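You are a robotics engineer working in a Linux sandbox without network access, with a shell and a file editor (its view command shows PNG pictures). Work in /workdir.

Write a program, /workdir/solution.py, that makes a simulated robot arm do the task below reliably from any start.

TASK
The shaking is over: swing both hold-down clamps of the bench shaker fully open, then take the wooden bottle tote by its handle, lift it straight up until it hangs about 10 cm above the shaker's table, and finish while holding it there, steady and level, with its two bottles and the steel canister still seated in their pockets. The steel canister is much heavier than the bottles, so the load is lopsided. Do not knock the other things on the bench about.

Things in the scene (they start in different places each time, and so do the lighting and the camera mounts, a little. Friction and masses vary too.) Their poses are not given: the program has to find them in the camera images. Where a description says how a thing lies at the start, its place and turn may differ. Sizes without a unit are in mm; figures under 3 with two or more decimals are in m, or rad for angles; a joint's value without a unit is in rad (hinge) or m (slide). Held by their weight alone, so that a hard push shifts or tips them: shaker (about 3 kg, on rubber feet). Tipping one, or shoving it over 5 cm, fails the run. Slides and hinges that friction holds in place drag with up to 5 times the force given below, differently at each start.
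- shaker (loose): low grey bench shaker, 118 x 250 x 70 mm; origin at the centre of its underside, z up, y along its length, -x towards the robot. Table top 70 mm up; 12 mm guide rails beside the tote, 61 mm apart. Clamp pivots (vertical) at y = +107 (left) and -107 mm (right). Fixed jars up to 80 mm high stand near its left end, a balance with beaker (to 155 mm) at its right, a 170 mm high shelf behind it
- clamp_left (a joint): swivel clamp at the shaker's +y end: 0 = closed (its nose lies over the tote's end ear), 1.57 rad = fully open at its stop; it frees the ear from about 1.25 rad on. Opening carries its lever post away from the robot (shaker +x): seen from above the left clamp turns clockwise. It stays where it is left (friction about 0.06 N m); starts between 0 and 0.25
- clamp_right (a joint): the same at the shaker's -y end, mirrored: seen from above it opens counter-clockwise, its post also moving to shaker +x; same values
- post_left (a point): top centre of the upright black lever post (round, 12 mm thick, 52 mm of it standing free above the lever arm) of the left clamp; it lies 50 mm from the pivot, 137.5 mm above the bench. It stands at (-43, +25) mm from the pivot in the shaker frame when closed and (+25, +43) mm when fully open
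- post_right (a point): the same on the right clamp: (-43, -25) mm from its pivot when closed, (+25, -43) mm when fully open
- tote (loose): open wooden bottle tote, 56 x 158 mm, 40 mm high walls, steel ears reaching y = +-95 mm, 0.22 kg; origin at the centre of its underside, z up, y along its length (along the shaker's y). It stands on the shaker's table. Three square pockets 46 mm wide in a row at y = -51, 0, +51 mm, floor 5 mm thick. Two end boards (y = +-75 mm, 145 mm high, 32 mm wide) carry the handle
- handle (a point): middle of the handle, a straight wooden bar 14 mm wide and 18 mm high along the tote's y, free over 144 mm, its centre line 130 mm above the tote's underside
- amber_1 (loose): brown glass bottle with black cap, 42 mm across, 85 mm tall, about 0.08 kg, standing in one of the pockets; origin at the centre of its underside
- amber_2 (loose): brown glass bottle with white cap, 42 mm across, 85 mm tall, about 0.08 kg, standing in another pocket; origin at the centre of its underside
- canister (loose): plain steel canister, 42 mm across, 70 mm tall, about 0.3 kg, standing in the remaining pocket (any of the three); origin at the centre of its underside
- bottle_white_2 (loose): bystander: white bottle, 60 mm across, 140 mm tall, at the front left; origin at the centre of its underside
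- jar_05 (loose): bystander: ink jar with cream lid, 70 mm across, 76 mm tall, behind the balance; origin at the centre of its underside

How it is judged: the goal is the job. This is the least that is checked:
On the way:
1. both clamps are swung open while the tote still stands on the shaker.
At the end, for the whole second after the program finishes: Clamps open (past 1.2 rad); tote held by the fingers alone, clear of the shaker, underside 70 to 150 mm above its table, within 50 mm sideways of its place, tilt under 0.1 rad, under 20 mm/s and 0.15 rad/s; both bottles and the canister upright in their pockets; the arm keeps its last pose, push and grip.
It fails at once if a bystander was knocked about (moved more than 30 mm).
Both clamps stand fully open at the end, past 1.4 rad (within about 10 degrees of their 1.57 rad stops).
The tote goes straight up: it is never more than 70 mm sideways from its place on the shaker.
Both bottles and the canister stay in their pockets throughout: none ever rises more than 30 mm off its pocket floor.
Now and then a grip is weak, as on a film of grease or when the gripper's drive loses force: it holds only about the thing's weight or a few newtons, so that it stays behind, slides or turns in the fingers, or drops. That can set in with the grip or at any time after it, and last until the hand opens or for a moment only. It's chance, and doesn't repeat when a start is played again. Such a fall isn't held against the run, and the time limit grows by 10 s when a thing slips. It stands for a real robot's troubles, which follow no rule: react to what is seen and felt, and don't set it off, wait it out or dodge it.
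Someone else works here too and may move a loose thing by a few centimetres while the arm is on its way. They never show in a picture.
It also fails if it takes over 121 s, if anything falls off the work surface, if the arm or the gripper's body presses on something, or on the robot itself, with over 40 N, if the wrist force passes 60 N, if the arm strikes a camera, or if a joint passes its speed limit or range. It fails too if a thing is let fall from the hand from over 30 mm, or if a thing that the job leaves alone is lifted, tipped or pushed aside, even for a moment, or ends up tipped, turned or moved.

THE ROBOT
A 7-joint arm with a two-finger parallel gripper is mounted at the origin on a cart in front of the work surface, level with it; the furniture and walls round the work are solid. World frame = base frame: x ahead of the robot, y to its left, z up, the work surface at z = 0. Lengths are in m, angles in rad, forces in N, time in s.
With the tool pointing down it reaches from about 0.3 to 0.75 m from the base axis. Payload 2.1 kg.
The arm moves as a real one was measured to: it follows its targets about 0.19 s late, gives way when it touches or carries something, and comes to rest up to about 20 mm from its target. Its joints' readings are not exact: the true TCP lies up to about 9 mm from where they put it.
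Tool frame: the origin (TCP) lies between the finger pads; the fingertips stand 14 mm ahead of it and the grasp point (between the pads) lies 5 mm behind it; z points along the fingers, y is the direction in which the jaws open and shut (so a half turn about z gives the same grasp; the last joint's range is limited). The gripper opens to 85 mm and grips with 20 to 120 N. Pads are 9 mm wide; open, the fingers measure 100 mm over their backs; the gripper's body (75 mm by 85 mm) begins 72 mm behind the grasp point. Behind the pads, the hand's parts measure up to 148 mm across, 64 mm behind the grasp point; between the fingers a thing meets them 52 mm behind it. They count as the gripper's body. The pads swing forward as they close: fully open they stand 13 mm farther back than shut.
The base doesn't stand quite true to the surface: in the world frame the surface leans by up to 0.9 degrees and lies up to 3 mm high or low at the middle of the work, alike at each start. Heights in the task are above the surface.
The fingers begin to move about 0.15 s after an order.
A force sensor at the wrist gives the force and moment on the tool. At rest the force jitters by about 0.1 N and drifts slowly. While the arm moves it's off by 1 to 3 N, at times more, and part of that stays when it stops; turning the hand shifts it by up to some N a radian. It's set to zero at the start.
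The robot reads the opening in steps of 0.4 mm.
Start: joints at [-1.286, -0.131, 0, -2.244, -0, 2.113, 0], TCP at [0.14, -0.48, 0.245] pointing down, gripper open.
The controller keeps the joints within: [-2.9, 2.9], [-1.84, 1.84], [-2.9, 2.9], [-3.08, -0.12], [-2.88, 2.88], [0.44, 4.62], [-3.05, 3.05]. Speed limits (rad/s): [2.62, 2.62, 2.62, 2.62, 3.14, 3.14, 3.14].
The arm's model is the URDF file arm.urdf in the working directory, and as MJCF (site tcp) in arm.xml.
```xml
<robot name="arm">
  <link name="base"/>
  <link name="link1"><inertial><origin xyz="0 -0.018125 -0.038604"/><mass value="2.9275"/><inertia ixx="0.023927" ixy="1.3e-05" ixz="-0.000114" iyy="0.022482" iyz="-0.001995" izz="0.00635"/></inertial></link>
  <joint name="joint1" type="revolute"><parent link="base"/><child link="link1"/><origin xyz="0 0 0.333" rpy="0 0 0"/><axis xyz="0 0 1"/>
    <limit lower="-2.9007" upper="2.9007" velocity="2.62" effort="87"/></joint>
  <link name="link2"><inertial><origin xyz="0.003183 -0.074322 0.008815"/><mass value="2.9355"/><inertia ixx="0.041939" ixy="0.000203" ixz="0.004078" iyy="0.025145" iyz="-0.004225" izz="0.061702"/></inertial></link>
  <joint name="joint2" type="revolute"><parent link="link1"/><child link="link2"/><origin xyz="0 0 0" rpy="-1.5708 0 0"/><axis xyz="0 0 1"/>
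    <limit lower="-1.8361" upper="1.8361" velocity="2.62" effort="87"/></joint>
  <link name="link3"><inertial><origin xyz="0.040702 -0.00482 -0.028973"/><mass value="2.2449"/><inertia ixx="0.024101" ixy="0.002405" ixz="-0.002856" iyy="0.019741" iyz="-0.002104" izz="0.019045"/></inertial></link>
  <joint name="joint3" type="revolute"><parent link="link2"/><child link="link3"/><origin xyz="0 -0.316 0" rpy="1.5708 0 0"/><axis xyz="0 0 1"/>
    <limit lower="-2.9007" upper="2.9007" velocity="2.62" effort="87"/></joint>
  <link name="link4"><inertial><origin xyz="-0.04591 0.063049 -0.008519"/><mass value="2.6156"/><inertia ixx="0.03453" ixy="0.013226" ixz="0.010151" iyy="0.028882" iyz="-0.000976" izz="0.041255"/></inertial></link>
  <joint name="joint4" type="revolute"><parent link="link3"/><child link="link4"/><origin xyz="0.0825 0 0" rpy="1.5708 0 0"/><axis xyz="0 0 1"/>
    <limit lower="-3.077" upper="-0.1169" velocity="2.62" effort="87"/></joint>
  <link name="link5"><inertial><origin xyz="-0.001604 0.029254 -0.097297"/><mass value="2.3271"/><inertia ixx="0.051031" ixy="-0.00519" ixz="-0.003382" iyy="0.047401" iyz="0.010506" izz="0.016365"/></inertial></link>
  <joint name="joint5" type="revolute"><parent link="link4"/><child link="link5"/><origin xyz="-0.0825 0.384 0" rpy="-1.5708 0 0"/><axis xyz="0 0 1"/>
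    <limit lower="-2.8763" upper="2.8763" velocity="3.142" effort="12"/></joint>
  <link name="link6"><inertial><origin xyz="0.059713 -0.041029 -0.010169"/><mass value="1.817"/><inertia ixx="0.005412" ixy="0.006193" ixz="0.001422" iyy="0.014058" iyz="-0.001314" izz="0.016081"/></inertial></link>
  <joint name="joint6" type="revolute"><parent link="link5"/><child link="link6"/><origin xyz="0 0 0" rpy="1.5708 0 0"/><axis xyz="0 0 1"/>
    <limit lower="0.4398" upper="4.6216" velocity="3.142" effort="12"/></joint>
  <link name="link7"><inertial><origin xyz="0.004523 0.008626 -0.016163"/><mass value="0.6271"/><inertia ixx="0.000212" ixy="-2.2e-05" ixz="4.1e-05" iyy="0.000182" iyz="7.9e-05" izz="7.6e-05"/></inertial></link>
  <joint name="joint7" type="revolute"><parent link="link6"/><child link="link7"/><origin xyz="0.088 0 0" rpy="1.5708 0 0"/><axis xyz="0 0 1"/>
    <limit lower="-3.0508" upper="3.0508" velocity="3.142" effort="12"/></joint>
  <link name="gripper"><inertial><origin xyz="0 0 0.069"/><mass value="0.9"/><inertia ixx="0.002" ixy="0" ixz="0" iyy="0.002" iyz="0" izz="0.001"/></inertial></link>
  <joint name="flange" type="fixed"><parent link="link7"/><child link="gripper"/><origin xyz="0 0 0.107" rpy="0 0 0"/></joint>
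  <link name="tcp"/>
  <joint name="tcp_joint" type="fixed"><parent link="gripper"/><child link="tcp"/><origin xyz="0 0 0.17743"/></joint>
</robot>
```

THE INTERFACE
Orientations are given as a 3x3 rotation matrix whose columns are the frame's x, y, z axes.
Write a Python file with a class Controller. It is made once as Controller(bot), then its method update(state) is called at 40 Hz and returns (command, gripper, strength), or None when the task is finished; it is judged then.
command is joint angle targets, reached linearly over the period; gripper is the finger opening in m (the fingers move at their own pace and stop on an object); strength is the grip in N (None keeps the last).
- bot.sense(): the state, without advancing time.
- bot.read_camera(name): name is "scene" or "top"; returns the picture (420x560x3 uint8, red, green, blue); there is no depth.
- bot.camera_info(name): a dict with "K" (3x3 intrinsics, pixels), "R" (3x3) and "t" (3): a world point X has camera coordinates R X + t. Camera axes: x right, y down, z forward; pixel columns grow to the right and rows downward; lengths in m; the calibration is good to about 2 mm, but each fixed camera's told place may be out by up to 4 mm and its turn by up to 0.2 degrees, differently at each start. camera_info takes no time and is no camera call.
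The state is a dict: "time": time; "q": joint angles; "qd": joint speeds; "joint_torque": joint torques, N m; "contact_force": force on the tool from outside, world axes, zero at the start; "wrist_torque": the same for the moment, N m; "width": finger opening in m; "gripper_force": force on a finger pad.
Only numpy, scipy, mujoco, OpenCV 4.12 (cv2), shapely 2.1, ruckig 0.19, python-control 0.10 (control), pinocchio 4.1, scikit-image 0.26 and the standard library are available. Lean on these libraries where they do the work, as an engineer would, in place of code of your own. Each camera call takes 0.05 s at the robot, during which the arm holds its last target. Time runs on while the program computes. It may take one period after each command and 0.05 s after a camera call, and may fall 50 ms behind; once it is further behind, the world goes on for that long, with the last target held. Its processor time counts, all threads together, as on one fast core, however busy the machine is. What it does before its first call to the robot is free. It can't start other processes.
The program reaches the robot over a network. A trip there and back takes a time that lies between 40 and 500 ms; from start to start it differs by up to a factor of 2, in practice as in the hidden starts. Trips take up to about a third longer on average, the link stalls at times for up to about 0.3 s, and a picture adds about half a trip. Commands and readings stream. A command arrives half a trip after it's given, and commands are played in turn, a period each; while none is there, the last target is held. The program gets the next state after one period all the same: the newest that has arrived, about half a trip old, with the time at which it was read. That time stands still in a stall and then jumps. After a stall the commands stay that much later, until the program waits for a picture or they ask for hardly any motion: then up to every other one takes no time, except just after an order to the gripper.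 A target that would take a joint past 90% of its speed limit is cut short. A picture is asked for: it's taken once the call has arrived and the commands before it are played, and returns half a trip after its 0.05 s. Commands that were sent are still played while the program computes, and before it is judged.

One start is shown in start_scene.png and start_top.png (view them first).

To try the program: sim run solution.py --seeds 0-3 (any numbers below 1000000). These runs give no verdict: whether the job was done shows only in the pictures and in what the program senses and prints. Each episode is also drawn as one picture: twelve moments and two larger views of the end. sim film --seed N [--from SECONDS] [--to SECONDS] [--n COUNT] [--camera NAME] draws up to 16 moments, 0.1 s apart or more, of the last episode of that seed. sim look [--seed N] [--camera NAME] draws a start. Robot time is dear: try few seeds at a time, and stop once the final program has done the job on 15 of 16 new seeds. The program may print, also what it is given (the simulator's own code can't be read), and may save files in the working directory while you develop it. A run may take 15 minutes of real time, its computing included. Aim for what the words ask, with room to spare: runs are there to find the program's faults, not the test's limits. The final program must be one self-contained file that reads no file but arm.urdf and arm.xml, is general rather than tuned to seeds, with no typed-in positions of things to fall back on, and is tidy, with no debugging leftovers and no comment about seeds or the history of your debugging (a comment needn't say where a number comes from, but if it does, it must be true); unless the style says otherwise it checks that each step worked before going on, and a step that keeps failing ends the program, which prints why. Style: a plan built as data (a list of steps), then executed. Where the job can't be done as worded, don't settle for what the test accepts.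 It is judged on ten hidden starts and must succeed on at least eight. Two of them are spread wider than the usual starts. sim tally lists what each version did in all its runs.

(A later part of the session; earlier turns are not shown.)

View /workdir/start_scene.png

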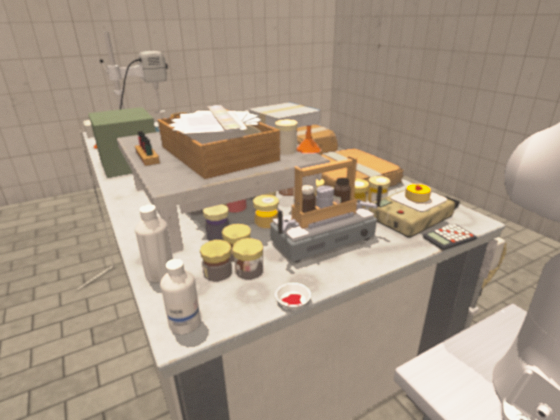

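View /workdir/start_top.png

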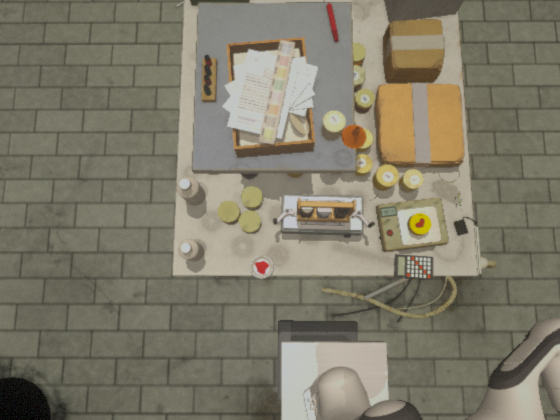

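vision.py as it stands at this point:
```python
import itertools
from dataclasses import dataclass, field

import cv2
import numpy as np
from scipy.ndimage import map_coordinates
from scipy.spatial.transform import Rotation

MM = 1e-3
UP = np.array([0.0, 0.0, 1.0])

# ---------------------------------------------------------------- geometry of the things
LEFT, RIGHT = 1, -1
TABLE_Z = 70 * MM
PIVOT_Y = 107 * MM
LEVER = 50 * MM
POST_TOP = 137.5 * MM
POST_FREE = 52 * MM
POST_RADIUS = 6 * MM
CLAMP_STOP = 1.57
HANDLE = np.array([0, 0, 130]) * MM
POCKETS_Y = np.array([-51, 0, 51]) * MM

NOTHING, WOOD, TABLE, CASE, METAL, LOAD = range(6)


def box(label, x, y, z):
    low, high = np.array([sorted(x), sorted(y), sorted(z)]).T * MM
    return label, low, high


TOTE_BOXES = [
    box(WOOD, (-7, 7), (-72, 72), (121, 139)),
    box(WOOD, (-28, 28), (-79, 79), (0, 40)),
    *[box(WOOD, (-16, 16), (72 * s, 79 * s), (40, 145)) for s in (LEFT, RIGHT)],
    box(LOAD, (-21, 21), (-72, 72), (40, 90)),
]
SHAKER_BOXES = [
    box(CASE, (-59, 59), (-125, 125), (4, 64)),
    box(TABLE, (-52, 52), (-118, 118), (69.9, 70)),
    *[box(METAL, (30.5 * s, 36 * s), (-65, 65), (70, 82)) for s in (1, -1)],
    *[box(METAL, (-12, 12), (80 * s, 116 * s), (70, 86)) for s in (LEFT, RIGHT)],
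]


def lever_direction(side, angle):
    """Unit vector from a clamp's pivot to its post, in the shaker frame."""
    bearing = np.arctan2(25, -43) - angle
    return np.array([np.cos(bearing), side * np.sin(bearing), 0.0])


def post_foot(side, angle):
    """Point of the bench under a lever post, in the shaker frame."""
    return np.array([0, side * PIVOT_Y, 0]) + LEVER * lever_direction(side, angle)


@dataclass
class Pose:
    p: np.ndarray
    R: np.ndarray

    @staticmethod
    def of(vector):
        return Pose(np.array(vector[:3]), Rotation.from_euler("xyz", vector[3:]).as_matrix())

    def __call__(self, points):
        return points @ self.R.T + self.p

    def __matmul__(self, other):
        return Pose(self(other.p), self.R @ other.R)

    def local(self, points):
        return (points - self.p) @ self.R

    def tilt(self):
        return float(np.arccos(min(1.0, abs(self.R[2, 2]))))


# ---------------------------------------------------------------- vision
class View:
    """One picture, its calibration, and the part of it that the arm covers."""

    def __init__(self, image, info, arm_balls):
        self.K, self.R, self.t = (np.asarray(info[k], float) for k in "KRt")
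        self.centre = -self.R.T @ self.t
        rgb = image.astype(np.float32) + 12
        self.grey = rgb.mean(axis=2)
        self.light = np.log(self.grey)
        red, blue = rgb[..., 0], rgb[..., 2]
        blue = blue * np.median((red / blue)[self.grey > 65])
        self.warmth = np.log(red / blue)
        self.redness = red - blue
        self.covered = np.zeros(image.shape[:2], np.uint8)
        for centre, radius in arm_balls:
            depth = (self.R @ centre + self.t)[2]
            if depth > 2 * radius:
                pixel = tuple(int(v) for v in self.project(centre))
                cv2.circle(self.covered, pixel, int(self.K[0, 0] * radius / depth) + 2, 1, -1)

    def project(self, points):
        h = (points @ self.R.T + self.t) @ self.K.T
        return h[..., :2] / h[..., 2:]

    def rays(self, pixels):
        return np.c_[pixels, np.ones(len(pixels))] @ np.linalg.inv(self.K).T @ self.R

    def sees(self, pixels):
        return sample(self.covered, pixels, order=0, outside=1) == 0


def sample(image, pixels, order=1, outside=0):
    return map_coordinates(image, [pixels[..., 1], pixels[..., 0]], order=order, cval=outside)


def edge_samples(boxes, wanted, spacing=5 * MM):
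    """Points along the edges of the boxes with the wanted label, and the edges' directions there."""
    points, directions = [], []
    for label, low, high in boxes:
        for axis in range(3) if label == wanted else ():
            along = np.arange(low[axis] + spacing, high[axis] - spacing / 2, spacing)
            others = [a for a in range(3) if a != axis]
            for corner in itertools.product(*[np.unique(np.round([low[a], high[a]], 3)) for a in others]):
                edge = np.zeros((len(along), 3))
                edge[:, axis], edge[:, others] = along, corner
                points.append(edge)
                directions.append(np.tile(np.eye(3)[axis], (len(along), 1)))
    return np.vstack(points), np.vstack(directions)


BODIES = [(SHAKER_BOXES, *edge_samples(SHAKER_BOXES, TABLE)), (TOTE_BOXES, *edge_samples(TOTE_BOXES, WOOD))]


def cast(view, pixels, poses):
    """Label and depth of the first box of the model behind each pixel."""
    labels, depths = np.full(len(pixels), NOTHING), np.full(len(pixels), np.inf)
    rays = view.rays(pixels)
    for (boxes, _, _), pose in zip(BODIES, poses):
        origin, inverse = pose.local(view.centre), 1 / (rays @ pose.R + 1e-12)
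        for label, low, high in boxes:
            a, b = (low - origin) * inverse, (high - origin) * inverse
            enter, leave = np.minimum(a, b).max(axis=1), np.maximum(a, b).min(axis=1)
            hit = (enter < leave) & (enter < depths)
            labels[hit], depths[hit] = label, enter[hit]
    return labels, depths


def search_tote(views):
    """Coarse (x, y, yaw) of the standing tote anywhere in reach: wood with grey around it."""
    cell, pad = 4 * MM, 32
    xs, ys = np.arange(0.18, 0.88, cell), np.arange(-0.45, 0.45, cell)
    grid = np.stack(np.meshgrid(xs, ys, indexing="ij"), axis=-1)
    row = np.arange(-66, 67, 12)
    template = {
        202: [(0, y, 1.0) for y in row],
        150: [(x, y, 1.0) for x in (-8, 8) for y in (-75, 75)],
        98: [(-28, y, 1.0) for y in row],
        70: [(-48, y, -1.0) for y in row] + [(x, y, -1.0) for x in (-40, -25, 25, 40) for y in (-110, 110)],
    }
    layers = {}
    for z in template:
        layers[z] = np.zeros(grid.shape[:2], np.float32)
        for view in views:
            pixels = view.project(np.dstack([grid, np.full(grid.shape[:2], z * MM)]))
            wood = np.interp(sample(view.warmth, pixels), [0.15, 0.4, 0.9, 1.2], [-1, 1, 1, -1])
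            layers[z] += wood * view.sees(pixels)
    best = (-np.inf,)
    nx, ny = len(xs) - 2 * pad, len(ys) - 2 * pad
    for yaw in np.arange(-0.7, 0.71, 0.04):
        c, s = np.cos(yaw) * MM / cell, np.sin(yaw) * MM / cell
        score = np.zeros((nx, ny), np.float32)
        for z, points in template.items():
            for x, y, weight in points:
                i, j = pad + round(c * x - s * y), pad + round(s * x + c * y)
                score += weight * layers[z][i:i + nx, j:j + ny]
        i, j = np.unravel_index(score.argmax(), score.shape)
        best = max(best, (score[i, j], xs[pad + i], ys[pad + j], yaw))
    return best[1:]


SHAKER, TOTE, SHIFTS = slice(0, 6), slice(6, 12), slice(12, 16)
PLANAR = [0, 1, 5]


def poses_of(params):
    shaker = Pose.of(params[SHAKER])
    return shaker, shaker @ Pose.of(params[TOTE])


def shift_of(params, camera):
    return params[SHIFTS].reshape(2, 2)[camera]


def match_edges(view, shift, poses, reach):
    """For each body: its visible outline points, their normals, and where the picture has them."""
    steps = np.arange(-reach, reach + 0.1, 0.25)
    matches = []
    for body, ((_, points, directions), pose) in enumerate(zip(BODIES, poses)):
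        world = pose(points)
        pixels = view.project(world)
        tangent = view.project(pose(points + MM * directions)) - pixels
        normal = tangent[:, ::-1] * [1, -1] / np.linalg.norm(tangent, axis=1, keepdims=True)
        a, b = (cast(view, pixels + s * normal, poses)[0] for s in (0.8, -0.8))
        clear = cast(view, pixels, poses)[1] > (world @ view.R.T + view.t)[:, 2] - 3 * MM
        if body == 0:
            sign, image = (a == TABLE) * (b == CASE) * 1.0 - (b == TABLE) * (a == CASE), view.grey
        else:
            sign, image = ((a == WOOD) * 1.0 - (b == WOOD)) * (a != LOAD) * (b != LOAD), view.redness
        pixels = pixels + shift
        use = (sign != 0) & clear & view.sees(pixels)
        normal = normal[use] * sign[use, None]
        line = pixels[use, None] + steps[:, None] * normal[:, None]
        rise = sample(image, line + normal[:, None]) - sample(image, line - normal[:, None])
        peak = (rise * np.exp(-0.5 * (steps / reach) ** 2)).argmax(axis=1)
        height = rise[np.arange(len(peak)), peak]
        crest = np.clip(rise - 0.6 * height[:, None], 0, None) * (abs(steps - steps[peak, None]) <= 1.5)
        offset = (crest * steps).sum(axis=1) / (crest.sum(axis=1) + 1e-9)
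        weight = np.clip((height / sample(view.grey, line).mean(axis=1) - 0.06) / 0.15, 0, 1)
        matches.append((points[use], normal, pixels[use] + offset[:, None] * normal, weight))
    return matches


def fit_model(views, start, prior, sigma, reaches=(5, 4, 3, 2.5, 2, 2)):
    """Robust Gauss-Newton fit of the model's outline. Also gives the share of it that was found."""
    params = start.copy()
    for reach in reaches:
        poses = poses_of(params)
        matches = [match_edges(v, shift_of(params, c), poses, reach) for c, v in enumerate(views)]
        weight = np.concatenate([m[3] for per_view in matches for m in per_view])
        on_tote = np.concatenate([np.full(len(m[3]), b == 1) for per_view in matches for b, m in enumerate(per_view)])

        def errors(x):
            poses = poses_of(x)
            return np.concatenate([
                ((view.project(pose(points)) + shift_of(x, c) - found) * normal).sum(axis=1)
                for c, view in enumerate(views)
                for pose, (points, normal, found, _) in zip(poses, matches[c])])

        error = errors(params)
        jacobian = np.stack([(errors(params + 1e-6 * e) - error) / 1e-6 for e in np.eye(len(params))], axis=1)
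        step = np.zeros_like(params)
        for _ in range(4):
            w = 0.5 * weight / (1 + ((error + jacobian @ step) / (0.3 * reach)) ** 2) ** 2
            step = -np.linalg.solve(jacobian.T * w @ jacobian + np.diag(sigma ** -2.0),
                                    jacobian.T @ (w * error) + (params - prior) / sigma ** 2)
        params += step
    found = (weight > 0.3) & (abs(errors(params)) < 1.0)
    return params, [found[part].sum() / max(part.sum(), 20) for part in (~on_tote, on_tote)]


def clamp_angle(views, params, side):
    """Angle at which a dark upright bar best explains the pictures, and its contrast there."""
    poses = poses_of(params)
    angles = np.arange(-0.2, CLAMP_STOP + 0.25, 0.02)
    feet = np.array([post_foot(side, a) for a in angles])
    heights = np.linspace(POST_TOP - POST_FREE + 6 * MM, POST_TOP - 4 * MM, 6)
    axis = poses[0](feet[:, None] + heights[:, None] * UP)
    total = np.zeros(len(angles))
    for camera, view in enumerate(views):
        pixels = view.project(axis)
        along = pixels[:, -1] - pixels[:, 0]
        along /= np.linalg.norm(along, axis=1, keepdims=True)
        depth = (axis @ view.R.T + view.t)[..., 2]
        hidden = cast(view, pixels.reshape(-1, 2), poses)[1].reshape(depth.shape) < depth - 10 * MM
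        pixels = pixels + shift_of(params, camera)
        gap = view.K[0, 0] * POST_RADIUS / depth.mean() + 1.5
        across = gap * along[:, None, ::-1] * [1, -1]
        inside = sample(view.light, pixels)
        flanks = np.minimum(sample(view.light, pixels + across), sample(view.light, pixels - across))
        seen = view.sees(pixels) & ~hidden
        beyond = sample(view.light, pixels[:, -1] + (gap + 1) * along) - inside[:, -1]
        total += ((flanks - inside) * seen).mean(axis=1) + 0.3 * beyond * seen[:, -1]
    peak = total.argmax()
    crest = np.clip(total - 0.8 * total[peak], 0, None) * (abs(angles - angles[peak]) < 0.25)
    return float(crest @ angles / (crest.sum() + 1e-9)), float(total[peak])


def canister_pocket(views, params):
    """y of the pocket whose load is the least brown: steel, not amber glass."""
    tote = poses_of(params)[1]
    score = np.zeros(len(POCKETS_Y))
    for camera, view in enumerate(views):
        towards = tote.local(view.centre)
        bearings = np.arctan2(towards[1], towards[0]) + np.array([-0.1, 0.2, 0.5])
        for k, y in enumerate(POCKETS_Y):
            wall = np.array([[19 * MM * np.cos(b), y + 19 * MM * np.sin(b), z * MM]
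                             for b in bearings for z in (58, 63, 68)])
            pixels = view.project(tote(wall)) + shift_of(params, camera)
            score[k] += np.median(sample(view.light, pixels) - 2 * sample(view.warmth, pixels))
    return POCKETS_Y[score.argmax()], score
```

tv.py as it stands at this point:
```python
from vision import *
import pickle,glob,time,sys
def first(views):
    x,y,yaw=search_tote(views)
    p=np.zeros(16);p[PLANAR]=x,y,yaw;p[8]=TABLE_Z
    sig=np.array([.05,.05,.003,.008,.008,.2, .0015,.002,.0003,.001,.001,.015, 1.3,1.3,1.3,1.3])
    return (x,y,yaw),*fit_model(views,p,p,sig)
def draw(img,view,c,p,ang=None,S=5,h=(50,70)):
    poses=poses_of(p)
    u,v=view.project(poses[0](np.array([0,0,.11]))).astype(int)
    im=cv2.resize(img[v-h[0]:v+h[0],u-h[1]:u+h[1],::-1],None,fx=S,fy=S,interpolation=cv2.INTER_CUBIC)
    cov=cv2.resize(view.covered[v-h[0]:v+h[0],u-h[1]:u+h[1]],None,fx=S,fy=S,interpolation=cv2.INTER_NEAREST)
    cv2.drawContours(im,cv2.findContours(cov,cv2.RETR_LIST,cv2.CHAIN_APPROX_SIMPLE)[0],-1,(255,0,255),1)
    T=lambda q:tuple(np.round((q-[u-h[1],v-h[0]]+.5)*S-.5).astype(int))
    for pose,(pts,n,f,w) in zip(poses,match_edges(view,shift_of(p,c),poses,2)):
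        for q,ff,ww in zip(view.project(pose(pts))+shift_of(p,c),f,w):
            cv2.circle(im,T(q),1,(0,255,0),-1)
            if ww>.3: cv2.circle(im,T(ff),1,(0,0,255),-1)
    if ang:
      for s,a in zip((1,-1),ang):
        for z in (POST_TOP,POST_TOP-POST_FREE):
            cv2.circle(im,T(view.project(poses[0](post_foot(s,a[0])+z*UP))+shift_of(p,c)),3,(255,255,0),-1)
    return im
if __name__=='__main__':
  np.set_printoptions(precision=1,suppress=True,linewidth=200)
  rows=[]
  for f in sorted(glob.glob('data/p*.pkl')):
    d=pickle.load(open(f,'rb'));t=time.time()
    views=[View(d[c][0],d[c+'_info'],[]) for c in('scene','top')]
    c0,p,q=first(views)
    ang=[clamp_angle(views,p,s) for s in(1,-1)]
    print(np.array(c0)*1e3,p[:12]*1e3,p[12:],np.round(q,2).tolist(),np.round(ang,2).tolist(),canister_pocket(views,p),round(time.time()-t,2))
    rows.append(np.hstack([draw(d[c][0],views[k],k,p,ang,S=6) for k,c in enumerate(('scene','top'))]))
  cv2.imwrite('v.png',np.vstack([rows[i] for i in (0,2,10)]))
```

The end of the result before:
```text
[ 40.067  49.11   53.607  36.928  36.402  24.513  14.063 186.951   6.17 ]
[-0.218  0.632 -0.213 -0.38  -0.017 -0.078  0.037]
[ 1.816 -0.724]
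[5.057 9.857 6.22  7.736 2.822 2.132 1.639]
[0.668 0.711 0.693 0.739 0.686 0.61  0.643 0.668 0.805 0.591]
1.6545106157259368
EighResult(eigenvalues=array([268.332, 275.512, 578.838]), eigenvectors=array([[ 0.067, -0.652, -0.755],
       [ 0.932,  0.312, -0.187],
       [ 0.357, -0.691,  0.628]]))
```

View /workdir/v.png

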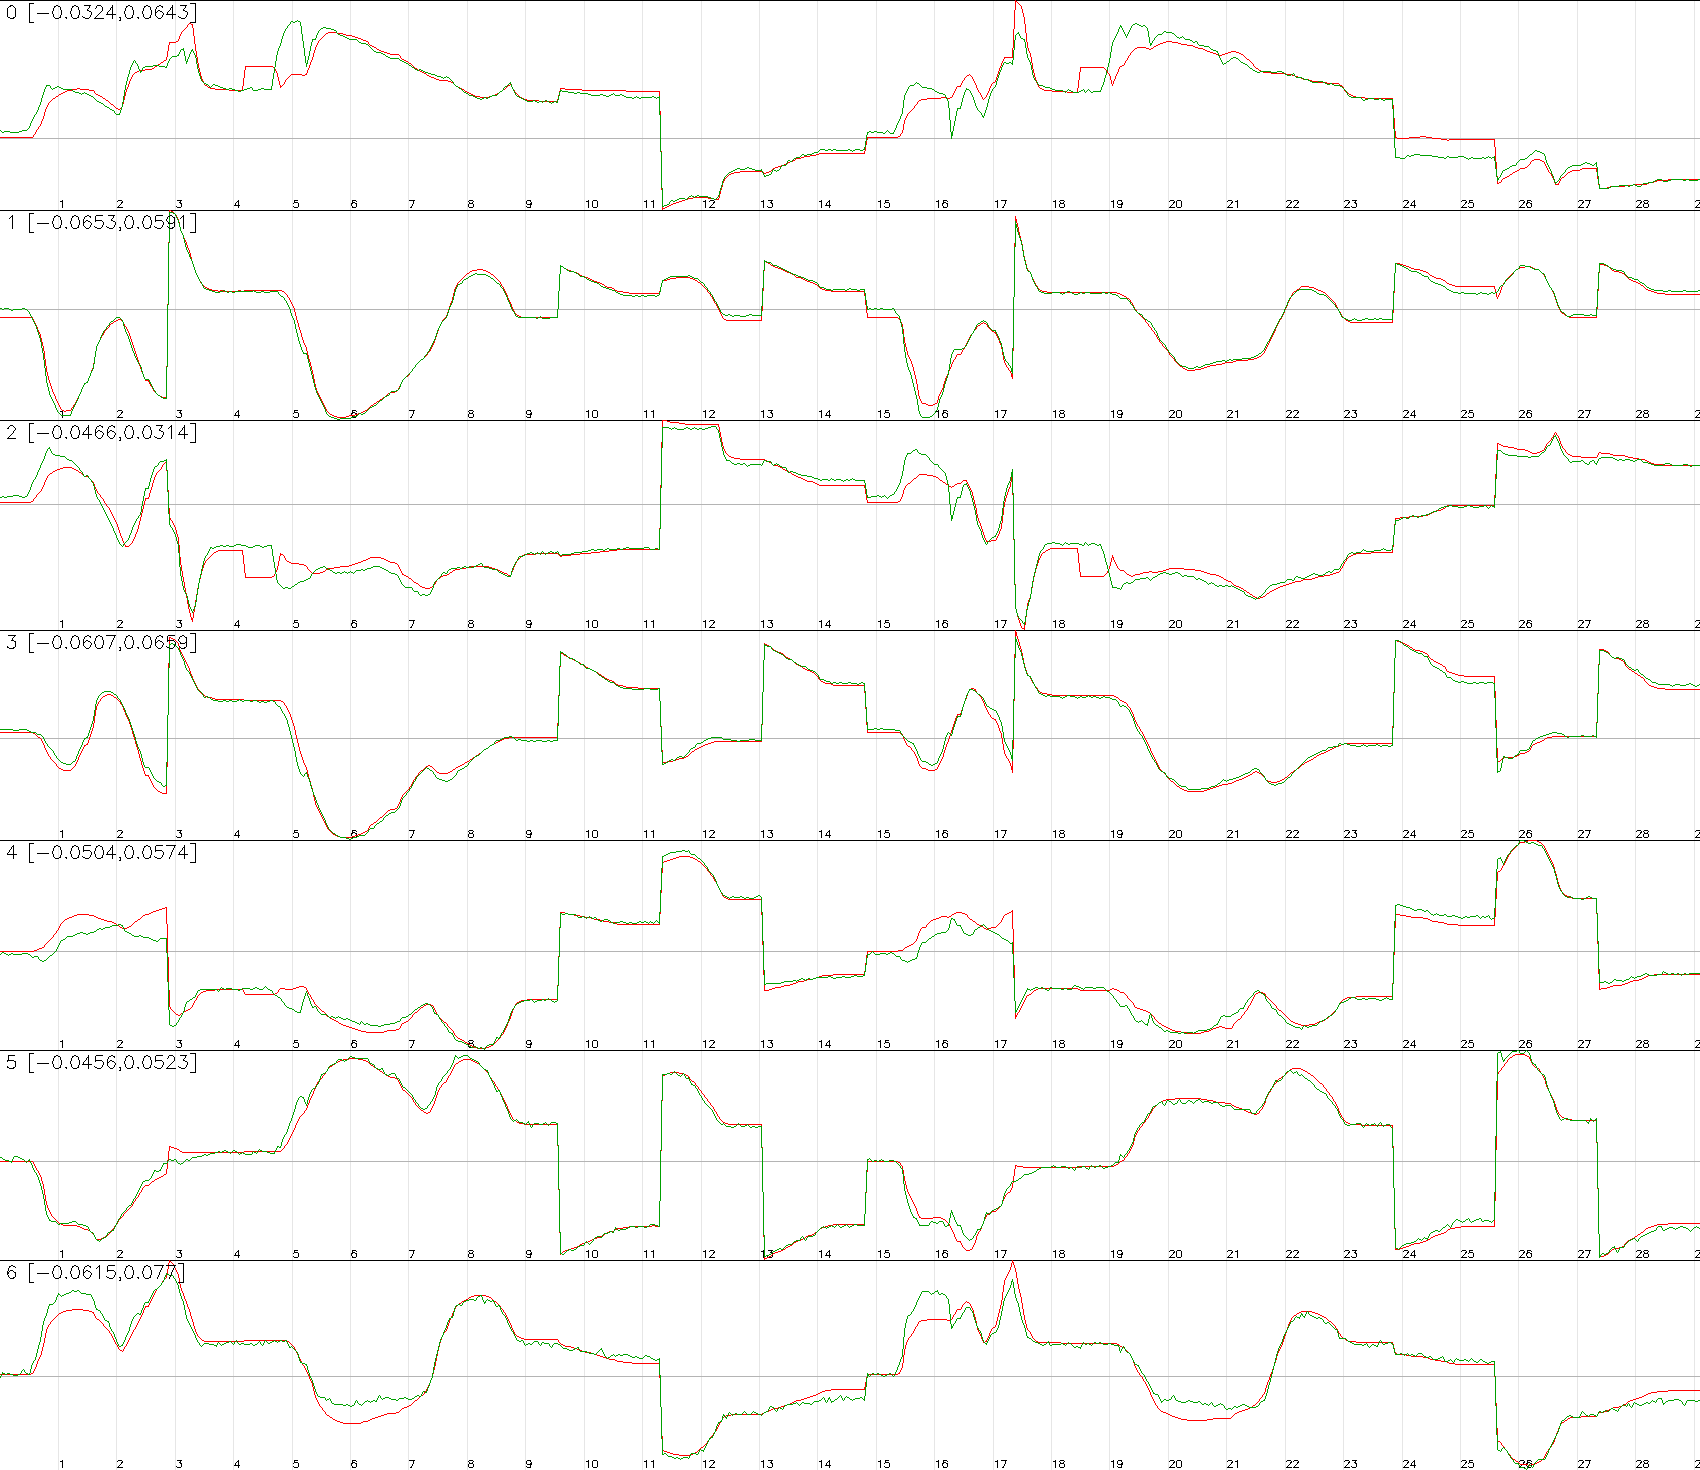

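```bash
cd /workdir; python - <<'E'
v=open('vision.py').read()
body=v[v.index('MM = 1e-3'):]
body=body.replace("    return POCKETS_Y[score.argmax()], score\n","    return POCKETS_Y[score.argmax()]\n")
head='''"""Open the shaker's two clamps, then lift the bottle tote by its handle and hold it.

The shaker, the tote and the clamp levers are found by fitting their outlines to both cameras'
pictures. The job itself is the list PLAN at the end of the file; each step is tried, checked,
and tried again if it did not work.
"""
import itertools
from collections import deque
from dataclasses import dataclass
from typing import Callable

import cv2
import mujoco
import numpy as np
from scipy.ndimage import map_coordinates
from scipy.spatial.transform import Rotation

'''
tail='''

class Scene:
    """What the cameras have shown: the poses of the shaker and the tote."""

    GOOD_FIT = 0.4
    SEATED = np.array([0, 0, TABLE_Z, 0, 0, 0])
    # Spreads (m, rad, pixels) of what a fit may change.
    SHAKER_UNKNOWN = [0.05, 0.05, 0.003, 0.008, 0.008, 0.2]
    SHAKER_SLID = [0.02, 0.02, 1e-5, 1e-5, 1e-5, 0.1]
    SHAKER_STILL = [1e-5] * 6
    TOTE_CLAMPED = [0.0015, 0.002, 0.0003, 0.001, 0.001, 0.015]
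    TOTE_ASKEW = [0.01, 0.02, 0.004, 0.05, 0.1, 0.1]
    TOTE_HANGING = [0.002, 0.015, 0.015, 0.15, 0.02, 0.02]
    CAMERAS_UNKNOWN = [1.3] * 4
    CAMERAS_KNOWN = [0.1] * 4

    def __init__(self):
        self.params = None
        self.views = []

    @property
    def shaker(self):
        return poses_of(self.params)[0]

    @property
    def tote(self):
        return poses_of(self.params)[1]

    @property
    def tote_on_shaker(self):
        return Pose.of(self.params[TOTE])

    def fit(self, start, *spreads):
        params, (on_table, on_tote) = fit_model(self.views, start, start, np.concatenate(spreads))
        return (on_table + 2 * on_tote) / 3, on_tote, params

    def accept(self, fits):
        _, on_tote, params = max(fits, key=lambda fit: fit[0])
        if on_tote < self.GOOD_FIT:
            raise StepFailed(f"only {on_tote:.0%} of the tote's outline was found")
        self.params = params

    def find(self):
        """First sight: nothing is known, and each camera's small pointing error is fitted too."""
        start = np.zeros(16)
        start[PLANAR], start[TOTE] = search_tote(self.views), self.SEATED
        self.accept([self.fit(start, self.SHAKER_UNKNOWN, self.TOTE_CLAMPED, self.CAMERAS_UNKNOWN)])

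    def follow(self, tote_is_free):
        """The tote stands on the shaker; either may have been moved since the last look."""
        stayed = self.params.copy()
        stayed[TOTE] = self.SEATED
        moved = stayed.copy()
        moved[PLANAR] = search_tote(self.views)
        fits = [self.fit(s, self.SHAKER_SLID, self.TOTE_CLAMPED, self.CAMERAS_KNOWN) for s in (stayed, moved)]
        if tote_is_free and max(fit[1] for fit in fits) < 0.6:
            x, y, _ = self.shaker.local(np.r_[moved[:2], 0])
            for roll in (0, 0.2, -0.2):
                askew = stayed.copy()
                askew[TOTE] += [x - 0.07 * roll, y, 0.028 * abs(roll), 0, roll, moved[5] - stayed[5]]
                fits.append(self.fit(askew, self.SHAKER_SLID, self.TOTE_ASKEW, self.CAMERAS_KNOWN))
        self.accept(fits)

    def follow_hanging(self, expected, grip_y):
        """The tote hangs in the fingers, where it can only have slid down or turned."""
        fits = []
        pivot = HANDLE + [0, grip_y, 0]
        for slide, turn in itertools.product((0, 0.015), (0, 0.12, -0.12)):
            turned = Rotation.from_euler("x", turn).as_matrix()
            guess = expected @ Pose(pivot - turned @ pivot - slide * UP, turned)
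            start = self.params.copy()
            start[TOTE] = np.r_[self.shaker.local(guess.p),
                                Rotation.from_matrix(self.shaker.R.T @ guess.R).as_euler("xyz")]
            fits.append(self.fit(start, self.SHAKER_STILL, self.TOTE_HANGING, self.CAMERAS_KNOWN))
            if fits[-1][1] > 0.6:
                break
        self.accept(fits)

    def clamp(self, side):
        angle, contrast = clamp_angle(self.views, self.params, side)
        if contrast < 0.3:
            raise StepFailed("the clamp's post cannot be made out")
        return angle


# ---------------------------------------------------------------- arm
PERIOD = 1 / 40
FINGERTIP = 14 * MM
PAD_WIDTH = 9 * MM


class StepFailed(Exception):
    pass


class Kinematics:
    LOW = np.array([-2.9, -1.84, -2.9, -3.08, -2.88, 0.44, -3.05]) + 0.08
    HIGH = np.array([2.9, 1.84, 2.9, -0.12, 2.88, 4.62, 3.05]) - 0.08
    MOVING = [0, 1, 3, 4, 5, 6]

    def __init__(self):
        self.model = mujoco.MjModel.from_xml_path("arm.xml")
        self.data = mujoco.MjData(self.model)

    def forward(self, q):
        self.data.qpos[:] = q
        mujoco.mj_kinematics(self.model, self.data)
        site = self.data.site("tcp")
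        return Pose(site.xpos.copy(), site.xmat.reshape(3, 3).copy())

    def jacobian(self, q):
        self.forward(q)
        mujoco.mj_comPos(self.model, self.data)
        jacobian = np.zeros((6, 7))
        mujoco.mj_jacSite(self.model, self.data, jacobian[:3], jacobian[3:], self.data.site("tcp").id)
        return jacobian

    def inverse(self, goal, q):
        """Joint angles for a pose near that of q; joint 3 is left where it is."""
        q = q.copy()
        for _ in range(3):
            jacobian = self.jacobian(q)[:, self.MOVING]
            error = self.forward(q).twist_to(goal)
            q[self.MOVING] += np.linalg.solve(jacobian.T @ jacobian + 1e-4 * np.eye(6), jacobian.T @ error)
        return np.clip(q, self.LOW, self.HIGH)

    def balls(self, q, width):
        """Balls (centre, radius) that cover the arm and the hand."""
        tool = self.forward(q)
        joints = [self.data.body(f"link{n}").xpos.copy() for n in (2, 3, 4, 5, 7)]
        bulge = joints[3] + 0.06 * self.data.body("link5").xmat.reshape(3, 3)[:, 1]
        flange, palm = tool(np.array([[0, 0, -0.2], [0, 0, -0.09]]))
        rods = [(a, b, 0.07) for a, b in zip(joints, joints[1:])]
        rods += [(joints[2], bulge, 0.065), (joints[4], flange, 0.06), (flange, palm, 0.045)]
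        for s in (1, -1):
            knuckle, root, tip = tool(np.array([[0, s * 0.055, -0.07], [0, s * (width / 2 + 0.01), -0.035],
                                                [0, s * (width / 2 + 0.004), 0.01]]))
            rods += [(knuckle, root, 0.024), (root, tip, 0.01)]
        return [(centre, r) for a, b, r in rods for centre in np.linspace(a, b, 8)]


class Arm:
    """Moves the soft, late arm along reference poses. Its motions are generators, a period per yield.

    Joint friction and known loads are fed forward through a model of the arm's stiffness, and
    a slow integrator trims what is left.
    """

    # Fitted to recordings of the arm moving in free air.
    JOINT_STIFFNESS = np.diag([40, 49, 54, 37, 36, 25, 14.0])
    TOOL_STIFFNESS = np.diag([190, 190, 190, 6, 6, 6.0])
    FRICTION = 0.9 * np.array([0.8, 1.05, 0.75, 0.72, 0.7, 0.74, 0.37])
    UNBALANCED_WEIGHT = 2.8
    TRIM_LIMIT = np.array([0.025] * 3 + [0.08] * 3)

    def __init__(self, state):
        self.kinematics = Kinematics()
        self.state = state
        self.q = np.array(state["q"], float)
        self.reference = self.kinematics.forward(self.q)
        self.history = deque([self.reference] * 80, maxlen=80)
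        self.forces = deque([np.array(state["contact_force"])], maxlen=10)
        self.force_zero = np.zeros(3)
        self.friction_sign = np.zeros(7)
        self.trim = np.zeros(6)
        self.trim_axes = np.eye(6)
        self.load = np.zeros(3)
        self.lag = 0.8
        self.opening, self.strength = state["width"], 40.0

    @property
    def pose(self):
        return self.kinematics.forward(self.state["q"])

    @property
    def force(self):
        return np.mean(self.forces, axis=0) - self.force_zero

    def zero_force(self):
        self.force_zero = np.mean(self.forces, axis=0)

    def observe(self, state):
        fresh = state["time"] > self.state["time"]
        self.state = state
        if not fresh:
            return
        self.forces.append(np.array(state["contact_force"]))
        steps = self.lag / PERIOD
        due = [self.history[-min(int(share * steps), len(self.history))] for share in (0.8, 0.9, 1, 1.15, 1.3)]
        if np.linalg.norm(due[0].p - due[-1].p) < 0.06 * 0.5 * self.lag:
            pose = self.pose
            error = pose.twist_to(min(due, key=lambda ref: np.linalg.norm(ref.p - pose.p)))
            gain = 1.5 * PERIOD * 0.45 / self.lag
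            self.trim = np.clip(self.trim + gain * self.trim_axes @ error, -self.TRIM_LIMIT, self.TRIM_LIMIT)

    def command(self):
        self.history.append(self.reference)
        q = self.kinematics.inverse(self.reference, self.q)
        self.friction_sign = np.clip(self.friction_sign + np.clip((q - self.q) / 0.002, -0.3, 0.3), -1, 1)
        self.q = q
        jacobian = self.kinematics.jacobian(q)
        stiffness = self.JOINT_STIFFNESS + jacobian.T @ self.TOOL_STIFFNESS @ jacobian
        torque = self.FRICTION * self.friction_sign + jacobian[:3].T @ (self.load + self.UNBALANCED_WEIGHT * UP)
        compliance = np.linalg.solve(stiffness, jacobian.T)
        target = q + np.linalg.solve(stiffness, torque) + compliance @ np.linalg.solve(jacobian @ compliance, self.trim)
        return target, self.opening, self.strength

    def watch_contact(self, limit=8.0):
        if np.linalg.norm(self.force) > limit:
            raise StepFailed(f"the hand met something, force {np.round(self.force, 1)} N")

    def move(self, goal, speed, watch=None, load=None):
        """Straight to the goal at the given mean speed, while the carried load ramps to `load`."""
        start, start_load = self.reference, self.load
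        load = start_load if load is None else load
        twist = start.twist_to(goal)
        duration = max(np.linalg.norm(twist[:3]) / speed, np.linalg.norm(twist[3:]) / 0.8, 0.5)
        for u in np.linspace(0, 1, int(duration / PERIOD) + 1)[1:]:
            u = u * u * (3 - 2 * u)
            self.reference, self.load = start.moved(u * twist), start_load + u * (load - start_load)
            yield
            if watch:
                watch()

    def wait(self, seconds, watch=None):
        for _ in range(int(seconds / PERIOD)):
            yield
            if watch:
                watch()

    def settle(self, tolerance, watch=None, patience=3.0):
        """Wait until the arm has come to its reference."""
        yield from self.wait(self.lag, watch)
        for _ in range(int(patience / PERIOD)):
            twist = self.pose.twist_to(self.reference)
            if np.linalg.norm(twist[:3]) < tolerance and np.linalg.norm(twist[3:]) < 10 * tolerance:
                return
            yield from self.wait(1.5 * PERIOD, watch)
        miss = np.linalg.norm(self.pose.p - self.reference.p)
        if miss > tolerance + 5 * MM:
            raise StepFailed(f"the arm stays {miss / MM:.0f} mm from its goal")


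# ---------------------------------------------------------------- the job
TRAVEL_Z = 0.275
CLAMP_OPEN = 1.45
PUSH_OPENING = 6 * MM
PUSH_Z = 126 * MM
PUSH_LIMIT = 10.5
GRASP_OPENING = 50 * MM
GRASP_DEPTH = 8 * MM
GRIP = 100.0
LIFT = 0.10
TOTE_MASS, BOTTLE_MASS, CANISTER_MASS = 0.22, 0.08, 0.3
FULL_MASS = TOTE_MASS + 2 * BOTTLE_MASS + CANISTER_MASS
WEIGHT = 9.81 * FULL_MASS


def tool_axes(z, y):
    return np.column_stack([np.cross(y, z), y, z])


def pushing_pose(side, angle, behind=0.0):
    """Tool pose, in the shaker frame, with the sides of both fingers against a clamp's post.

    The jaws lie along the lever, which makes the pushing face wide. The hand leans outwards to
    clear the tote's end board, and less so later on, where the shelf and the beaker are near.
    """
    outwards = lever_direction(side, np.interp(angle, [0, CLAMP_STOP], [0.26, CLAMP_STOP - 0.26]))
    forwards = side * np.cross(outwards, UP)
    lean = np.interp(angle, [0.1, 0.9], [0.35, 0.17])
    z = -np.cos(lean) * UP - np.sin(lean) * outwards
    y = -side * (np.cos(lean) * outwards - np.sin(lean) * UP)
    standoff = POST_RADIUS + PAD_WIDTH / 2 + behind
    return Pose(post_foot(side, angle) + PUSH_Z * UP - standoff * forwards, tool_axes(z, y))


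class Job:
    """The actions, checks and recoveries that the plan's steps are made of."""

    def __init__(self, bot):
        self.bot = bot
        self.arm = Arm(bot.sense())
        self.scene = Scene()
        self.grip_y = 0.0
        self.grasp = None
        self.tote_in_hand = None

    def take_pictures(self):
        yield
        images, times = {}, []
        for name in ("scene", "top"):
            images[name] = self.bot.read_camera(name)
            state = self.bot.sense()
            times.append(state["time"])
        self.arm.lag += 0.5 * (np.clip(times[1] - times[0] + 0.15, 0.35, 1.1) - self.arm.lag)
        self.arm.history.extend([self.arm.reference] * len(self.arm.history))
        self.arm.observe(state)
        balls = self.arm.kinematics.balls(state["q"], state["width"])
        self.scene.views = [View(image, self.bot.camera_info(name), balls) for name, image in images.items()]

    def look(self, tote_is_free=False):
        yield from self.take_pictures()
        self.scene.follow(tote_is_free)

    def travel(self, goal):
        """To the goal by way of a height at which the fingers clear the tote."""
        arm = self.arm
        if np.linalg.norm((goal.p - arm.reference.p)[:2]) > 15 * MM:
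            yield from self.rise()
            yield from arm.move(goal.at_height(max(goal.p[2], TRAVEL_Z)), 0.18, arm.watch_contact)
        yield from arm.move(goal, 0.09, arm.watch_contact)

    def rise(self):
        if self.arm.reference.p[2] < TRAVEL_Z - MM:
            yield from self.arm.move(self.arm.reference.at_height(TRAVEL_Z), 0.1, load=np.zeros(3))

    def hover(self, target, height, tote_is_free=False):
        """Come above target(), looking again from there until it has stopped moving. Gives the target."""
        for _ in range(4):
            aimed = target()
            yield from self.travel(aimed.raised(height))
            yield from self.arm.wait(0.4)
            yield from self.look(tote_is_free)
            shift = np.linalg.norm(target().p - aimed.p)
            if shift < 8 * MM:
                yield from self.arm.move(target().raised(height), 0.05)
                yield from self.arm.settle(3 * MM)
                self.arm.zero_force()
                return target()
            print(f"the target has moved by {shift / MM:.0f} mm")
        raise StepFailed("the target keeps moving")

    def survey(self):
        yield from self.take_pictures()
        self.scene.find()
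        self.grip_y = canister_pocket(self.scene.views, self.scene.params) * (CANISTER_MASS - BOTTLE_MASS) / FULL_MASS
        self.angles = {side: self.scene.clamp(side) for side in (LEFT, RIGHT)}

    def open_clamp(self, side):
        arm = self.arm
        arm.opening = PUSH_OPENING
        start = float(np.clip(self.angles[side], 0, CLAMP_STOP))
        gap = 15 * MM
        goal = yield from self.hover(lambda: self.scene.shaker @ pushing_pose(side, start, gap), 50 * MM)
        yield from arm.move(goal, 0.035, lambda: arm.watch_contact(4))
        yield from arm.settle(3 * MM, lambda: arm.watch_contact(4))
        try:
            yield from arm.move(self.scene.shaker @ pushing_pose(side, start), 0.018)
            yield from self.swing(side, start)
        except StepFailed:
            yield from self.back_off(side)
            raise
        yield from self.back_off(side)

    def swing(self, side, angle):
        """Push the post round its arc until the force rises above the hinge's drag: that is the stop."""
        arm, shaker = self.arm, self.scene.shaker
        pivot = np.array([0, side * PIVOT_Y, 0])
        closed, ahead = lever_direction(side, 0), lever_direction(side, np.pi / 2)
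        drags, drag = [], 0.0
        while angle < CLAMP_STOP + 0.7:
            arm.watch_contact(PUSH_LIMIT)
            contact = shaker.local(arm.pose(np.array([POST_RADIUS + PAD_WIDTH / 2, 0, 0]))) - pivot
            reached = np.arctan2(contact @ ahead, contact @ closed)
            push = -arm.force @ shaker.R @ lever_direction(side, reached + np.pi / 2)
            if reached < CLAMP_STOP - 0.35:
                drag += (max(push, 0) - drag) * PERIOD / 0.6
            elif push > (drag + 2.5 if drag > 0.5 else 7.5):
                return
            angle += PERIOD * np.interp(angle, [CLAMP_STOP - 0.3, CLAMP_STOP - 0.05], [0.3, 0.13])
            on_arc = min(angle, CLAMP_STOP + 0.1)
            tangent = shaker.R @ lever_direction(side, on_arc + np.pi / 2)
            arm.reference = (shaker @ pushing_pose(side, on_arc)).moved(np.r_[LEVER * (angle - on_arc) * tangent, 0, 0, 0])
            arm.load = 0.8 * drag * tangent
            arm.trim_axes[:3, :3] = np.eye(3) - np.outer(tangent, tangent)
            yield

    def back_off(self, side):
        arm = self.arm
        here = arm.pose
        goal = Pose(here(np.array([-10 * MM, 0, 0])), arm.reference.R)
        yield from arm.move(goal, 0.04, load=np.zeros(3))
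        arm.trim_axes = np.eye(6)

    def check_clamp(self, side):
        """Look with the hand out of the way, over the tote's other end."""
        yield from self.rise()
        yield from self.arm.move(self.handle_pose(-side * 0.06).at_height(TRAVEL_Z), 0.15, self.arm.watch_contact)
        yield from self.look()
        self.angles[side] = self.scene.clamp(side)
        print(f"clamp seen at {self.angles[side]:.2f} rad")
        if self.angles[side] < CLAMP_OPEN:
            raise StepFailed("the clamp is not fully open")

    def handle_pose(self, y):
        """Upright tool pose with the jaws across the handle, y along it."""
        tote = self.scene.tote
        across = np.cross(UP, tote.R[:, 1])
        return Pose(tote(HANDLE + [0, y, 0]) - GRASP_DEPTH * UP, tool_axes(-UP, across / np.linalg.norm(across)))

    def grip_handle(self):
        arm = self.arm
        arm.opening = GRASP_OPENING
        goal = yield from self.hover(lambda: self.handle_pose(self.grip_y), 60 * MM, tote_is_free=True)
        yield from arm.move(goal, 0.04, lambda: arm.watch_contact(4))
        yield from arm.settle(2 * MM, lambda: arm.watch_contact(4))
        arm.zero_force()
        self.grasp, tote = arm.pose, self.scene.tote
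        self.tote_in_hand = Pose(self.grasp.local(tote.p), self.grasp.R.T @ tote.R)
        arm.trim_axes = np.zeros((6, 6))
        arm.opening, arm.strength = 0.0, GRIP
        yield from arm.wait(arm.lag + 0.8)
        self.watch_grip()

    def watch_grip(self):
        state = self.arm.state
        if not 10 * MM < state["width"] < 20 * MM:
            raise StepFailed(f"the handle is not between the pads, which are {state['width'] / MM:.0f} mm apart")
        if state["gripper_force"] < 0.25 * GRIP:
            raise StepFailed(f"the grip is weak, {state['gripper_force']:.0f} N")

    def watch_load(self):
        self.watch_grip()
        self.arm.watch_contact(WEIGHT + 8)
        if self.arm.pose.p[2] > self.grasp.p[2] + 15 * MM and -self.arm.force[2] < 0.5 * WEIGHT:
            raise StepFailed("the tote's weight is not on the hand")

    def lift_tote(self):
        arm = self.arm
        yield from self.grip_handle()
        top = arm.reference.raised(LIFT)
        yield from arm.move(arm.reference.raised(8 * MM), 0.01, self.watch_load, load=WEIGHT * UP)
        arm.trim_axes = np.eye(6)
        yield from arm.move(top, 0.04, self.watch_load)
        yield from arm.settle(4 * MM, self.watch_load)
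        arm.trim_axes = np.zeros((6, 6))

    def check_hanging(self):
        yield from self.take_pictures()
        expected = self.arm.pose @ self.tote_in_hand
        self.scene.follow_hanging(expected, self.grip_y)
        tote, on_shaker = self.scene.tote, self.scene.tote_on_shaker
        height, aside = on_shaker.p[2] - TABLE_Z, np.linalg.norm(on_shaker.p[:2])
        slid = expected(HANDLE)[2] - tote(HANDLE)[2]
        print(f"tote seen {height / MM:.0f} mm up, {aside / MM:.0f} mm aside, tilted {tote.tilt():.3f} rad, "
              f"slid {slid / MM:.0f} mm; it weighs {-self.arm.force[2]:.1f} N")
        if abs(height - LIFT) > 20 * MM or aside > 40 * MM or tote.tilt() > 0.06 or slid > 7 * MM:
            raise StepFailed("the tote does not hang as it should")
        yield from self.arm.wait(0.3, self.watch_load)

    def put_back(self):
        """Lower the tote if it still hangs in the hand, let go, and rise."""
        arm = self.arm
        arm.trim_axes = np.zeros((6, 6))
        if self.grasp is not None and arm.state["width"] > 10 * MM:
            yield from arm.move(self.grasp.raised(4 * MM), 0.06)
            yield from arm.move(self.grasp, 0.02, load=np.zeros(3))
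            yield from arm.wait(0.3)
        arm.opening, arm.strength, self.grasp = GRASP_OPENING, 40.0, None
        yield from arm.move(arm.reference, 0.1, load=np.zeros(3))
        yield from arm.wait(0.3)
        yield from self.rise()
        arm.trim_axes = np.eye(6)


@dataclass
class Step:
    name: str
    action: Callable
    check: Callable = None
    recovery: Callable = None
    arguments: tuple = ()
    tries: int = 3


PLAN = [
    Step("find the shaker and the tote", Job.survey),
    Step("open the right clamp", Job.open_clamp, Job.check_clamp, Job.rise, (RIGHT,)),
    Step("open the left clamp", Job.open_clamp, Job.check_clamp, Job.rise, (LEFT,)),
    Step("lift the tote", Job.lift_tote, Job.check_hanging, Job.put_back, tries=4),
]


def execute(plan, job):
    for step in plan:
        for attempt in range(1, step.tries + 1):
            try:
                yield from step.action(job, *step.arguments)
                if step.check:
                    yield from step.check(job, *step.arguments)
            except StepFailed as failure:
                print(f"{job.arm.state['time']:.1f} s: {step.name}: try {attempt} failed: {failure}")
                if step.recovery:
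                    yield from step.recovery(job)
            else:
                print(f"{job.arm.state['time']:.1f} s: {step.name}: done")
                break
        else:
            print(f"giving up: could not {step.name} in {step.tries} tries")
            return


class Controller:
    def __init__(self, bot):
        self.job = Job(bot)
        self.run = execute(PLAN, self.job)

    def update(self, state):
        self.job.arm.observe(state)
        try:
            next(self.run)
        except StopIteration:
            return None
        return self.job.arm.command()
'''
body=body.replace('''    def tilt(self):''','''    def twist_to(self, other):
        return np.r_[other.p - self.p, Rotation.from_matrix(other.R @ self.R.T).as_rotvec()]

    def moved(self, twist):
        return Pose(self.p + twist[:3], Rotation.from_rotvec(twist[3:]).as_matrix() @ self.R)

    def raised(self, height):
        return Pose(self.p + height * UP, self.R)

    def at_height(self, z):
        return self.raised(z - self.p[2])

    def tilt(self):''')
open('solution.py','w').write(head+body+tail)
E
cat > dbg_tail.py <<'E'


import pickle,time,os
_C=Controller
_fit=Scene.accept
_tp=Job.take_pictures
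LOG=[];PICS=[]
def _acc(s,fits):
    b=max(fits,key=lambda f:f[0])
    print('   fit',[(round(float(f[0]),2),round(float(f[1]),2)) for f in fits],np.round(b[2][[0,1,5,6,7,8,9,10,11]]*1e3).astype(int).tolist(),[np.round(clamp_angle(s.views,b[2],k),2).tolist() for k in(1,-1)])
    PICS[-1]['params']=b[2]
    _fit(s,fits)
Scene.accept=_acc
class Bot:
    def __init__(s,b): s.b=b;s.sense=b.sense;s.camera_info=b.camera_info
    def read_camera(s,n):
        if n=='scene':PICS.append({})
        im=s.b.read_camera(n);PICS[-1].update({n:[im],n+'_info':s.b.camera_info(n),'st':s.b.sense()});return im
class Controller(_C):
    def __init__(s,bot): super().__init__(Bot(bot))
    def update(s,st):
        r=super().update(st);a=s.job.arm
        LOG.append(dict(st=st,ref=(a.reference.p,a.reference.R),trim=a.trim.copy(),load=a.load.copy(),lag=a.lag,F=a.force))
        if r is None or (st['time']>118 and not hasattr(s,'d')):
            s.d=1;n=f'runs/r{time.time_ns()}.pkl';pickle.dump((LOG,PICS),open(n,'wb'));print(n)
        return r
E
mkdir -p runs; cat > go.sh <<'E'
cat solution.py dbg_tail.py > dbg.py; sim run dbg.py --seeds $1
E
cat > show.py <<'E'
import sys,pickle,glob
from solution import *
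src=open('an.py').read();exec(src[src.index('def plot'):src.index("if __name__")])
src=open('tv.py').read();exec(src[src.index('def draw'):src.index("if __name__")])
f=sys.argv[1];f=glob.glob(f'runs/*{f}*')[0]
L,P=pickle.load(open(f,'rb'));k=Kinematics()
if len(sys.argv)>2: L=[l for l in L if float(sys.argv[2])<l['st']['time']<float(sys.argv[3])]
t=np.array([l['st']['time'] for l in L]);p=np.array([k.forward(l['st']['q']).p for l in L])
e=np.array([k.forward(l['st']['q']).twist_to(Pose(*L[max(0,i-int(l['lag']*40))]['ref'])) for i,l in enumerate(L)])
cv2.imwrite('v.png',plot([('p',np.clip(p-[.5,.03,.2],-.2,.2)),('err mm',np.clip(e[:,:3]*1e3,-20,20)),('rot err',np.clip(e[:,3:],-.06,.06)),('trim',[l['trim'][:3]*1e3 for l in L]),('F',[l['F'] for l in L]),('load',[l['load'] for l in L]),('M',[l['st']['wrist_torque'] for l in L]),('w,grip',[(l['st']['width']*1e3,l['st']['gripper_force']) for l in L])],t,H=190))
o=[]
for d in P:
    if 'params' not in d: continue
    b=k.balls(d['st']['q'],d['st']['width']);V=[View(d[c][0],d[c+'_info'],b) for c in('scene','top')]
    ang=[clamp_angle(V,d['params'],s) for s in(1,-1)]
    o.append(np.hstack([draw(d[c][0],V[i],i,d['params'],ang,S=3,h=(75,75)) for i,c in enumerate(('scene','top'))]))
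if len(o)%2:o.append(o[0]*0)
cv2.imwrite('w.png',np.vstack([np.hstack(o[i:i+2]) for i in range(0,len(o),2)]))
E
sh go.sh 0-1
```

```text
seed 0: ran (87.88 s, 1.61 s of it while the program computed)
  peaks (forces smoothed over 0.04 s; joint_speed as a share of its limit): {'wrist_N': 10.94, 'joint_speed': 0.52}
  printed:
       fit [(0.75, 0.78)] [538, 31, -151, 0, -1, 70, 0, 0, 2] [[0.02, 2.16], [0.13, 2.31]]
    1.3 s: find the shaker and the tote: done
       fit [(0.75, 0.78), (0.75, 0.78)] [539, 31, -152, 0, 0, 70, 0, 0, 1] [[0.03, 2.15], [0.09, 0.86]]
       fit [(0.52, 0.5), (0.44, 0.41)] [537, 31, -159, 0, -1, 70, 0, 0, 2] [[0.02, 0.97], [1.59, 2.21]]
    clamp seen at 1.59 rad
    28.4 s: open the right clamp: done
       fit [(0.67, 0.71), (0.67, 0.71)] [538, 31, -151, 0, -1, 70, 0, 0, -1] [[0.02, 0.96], [1.56, 2.07]]
       fit [(0.68, 0.71), (0.67, 0.71)] [538, 31, -158, 0, -1, 70, 0, 0, 0] [[1.52, 2.7], [1.6, 0.97]]
    clamp seen at 1.52 rad
    53.7 s: open the left clamp: done
       fit [(0.57, 0.58), (0.45, 0.39), (0.46, 0.42), (0.43, 0.37), (0.51, 0.41)] [539, 31, -149, 1, -1, 70, 0, 0, 0] [[1.54, 2.83], [1.57, 0.93]]
    65.0 s: lift the tote: try 1 failed: the grip is weak, 17 N
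       fit [(0.58, 0.6), (0.58, 0.59)] [538, 31, -157, 0, -1, 70, 0, 0, 0] [[1.53, 2.77], [1.6, 0.95]]
       fit [(0.59, 0.58), (0.58, 0.57), (0.56, 0.53), (0.44, 0.35), (0.57, 0.54), (0.41, 0.31)] [538, 31, -157, -3, -1, 172, -9, 1, 12] [[1.53, 2.75], [1.6, 0.98]]
    tote seen 102 mm up, 3 mm aside, tilted 0.006 rad, slid -0 mm; it weighs 7.4 N
    86.1 s: lift the tote: done
    runs/r1799218492416902083.pkl
seed 1: stopped at 121.01 s: out of time (121.01 s, 2.3 s of it while the program computed)
  peaks (forces smoothed over 0.04 s; joint_speed as a share of its limit): {'wrist_N': 14.26, 'joint_speed': 0.51}
  printed:
       fit [(0.68, 0.67)] [503, 29, 129, 0, -1, 70, 0, 0, 7] [[0.09, 2.56], [0.17, 2.74]]
    1.4 s: find the shaker and the tote: done
       fit [(0.69, 0.68), (0.69, 0.68)] [503, 29, 129, 0, -1, 70, 0, 0, 7] [[0.09, 2.64], [0.31, 1.18]]
       fit [(0.58, 0.46), (0.58, 0.46)] [503, 30, 127, 0, -1, 70, 0, 0, 6] [[0.08, 1.44], [1.57, 2.0]]
    clamp seen at 1.57 rad
    28.0 s: open the right clamp: done
       fit [(0.67, 0.65), (0.67, 0.65)] [503, 29, 129, -1, -1, 70, 0, 0, 6] [[0.08, 1.43], [1.57, 1.88]]
    49.9 s: open the left clamp: try 1 failed: the hand met something, force [-4.9  8.4  4.1] N
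       fit [(0.68, 0.68), (0.68, 0.68)] [503, 30, 129, -1, -1, 70, 0, 0, 7] [[1.55, 2.67], [1.57, 1.91]]
       fit [(0.63, 0.64), (0.63, 0.64)] [500, 28, 151, 1, 0, 70, 0, 0, -4] [[1.61, 2.73], [1.6, 1.0]]
    clamp seen at 1.61 rad
    80.5 s: open the left clamp: done
       fit [(0.61, 0.58), (0.6, 0.58), (0.61, 0.57), (0.58, 0.52), (0.57, 0.51)] [501, 28, 158, 5, -2, 69, 5, -6, 9] [[1.6, 2.36], [1.59, 1.01]]
    92.9 s: lift the tote: try 1 failed: the grip is weak, 17 N
       fit [(0.58, 0.56), (0.58, 0.56), (0.58, 0.52), (0.58, 0.56), (0.51, 0.43)] [501, 28, 159, 3, -4, 77, 31, 45, 14] [[1.61, 2.45], [1.57, 1.01]]
    the target has moved by 10 mm
       fit [(0.53, 0.47), (0.53, 0.47), (0.55, 0.51), (0.54, 0.52), (0.48, 0.42)] [499, 30, 170, 4, -4, 70, 9, 6, 11] [[1.68, 2.52], [1.55, 1.08]]
    the target has moved by 10 mm
       fit [(0.59, 0.53), (0.58, 0.52), (0.56, 0.5), (0.6, 0.54), (0.5, 0.42)] [501, 28, 159, 2, -4, 78, 28, 42, 12] [[1.61, 2.32], [1.58, 0.96]]
    the target has moved by 10 mm
       fit [(0.56, 0.53), (0.57, 0.54), (0.56, 0.5), (0.57, 0.53), (0.53, 0.47)] [501, 28, 158, 2, -3, 78, 31, 43, 18] [[1.6, 2.45], [1.58, 0.97]]
    runs/r1799218557144000176.pkl
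seed 0 drawn, picture: /workdir/pics/film_16_0.png
seed 1 drawn, picture: /workdir/pics/film_16_1.png
2 run
```

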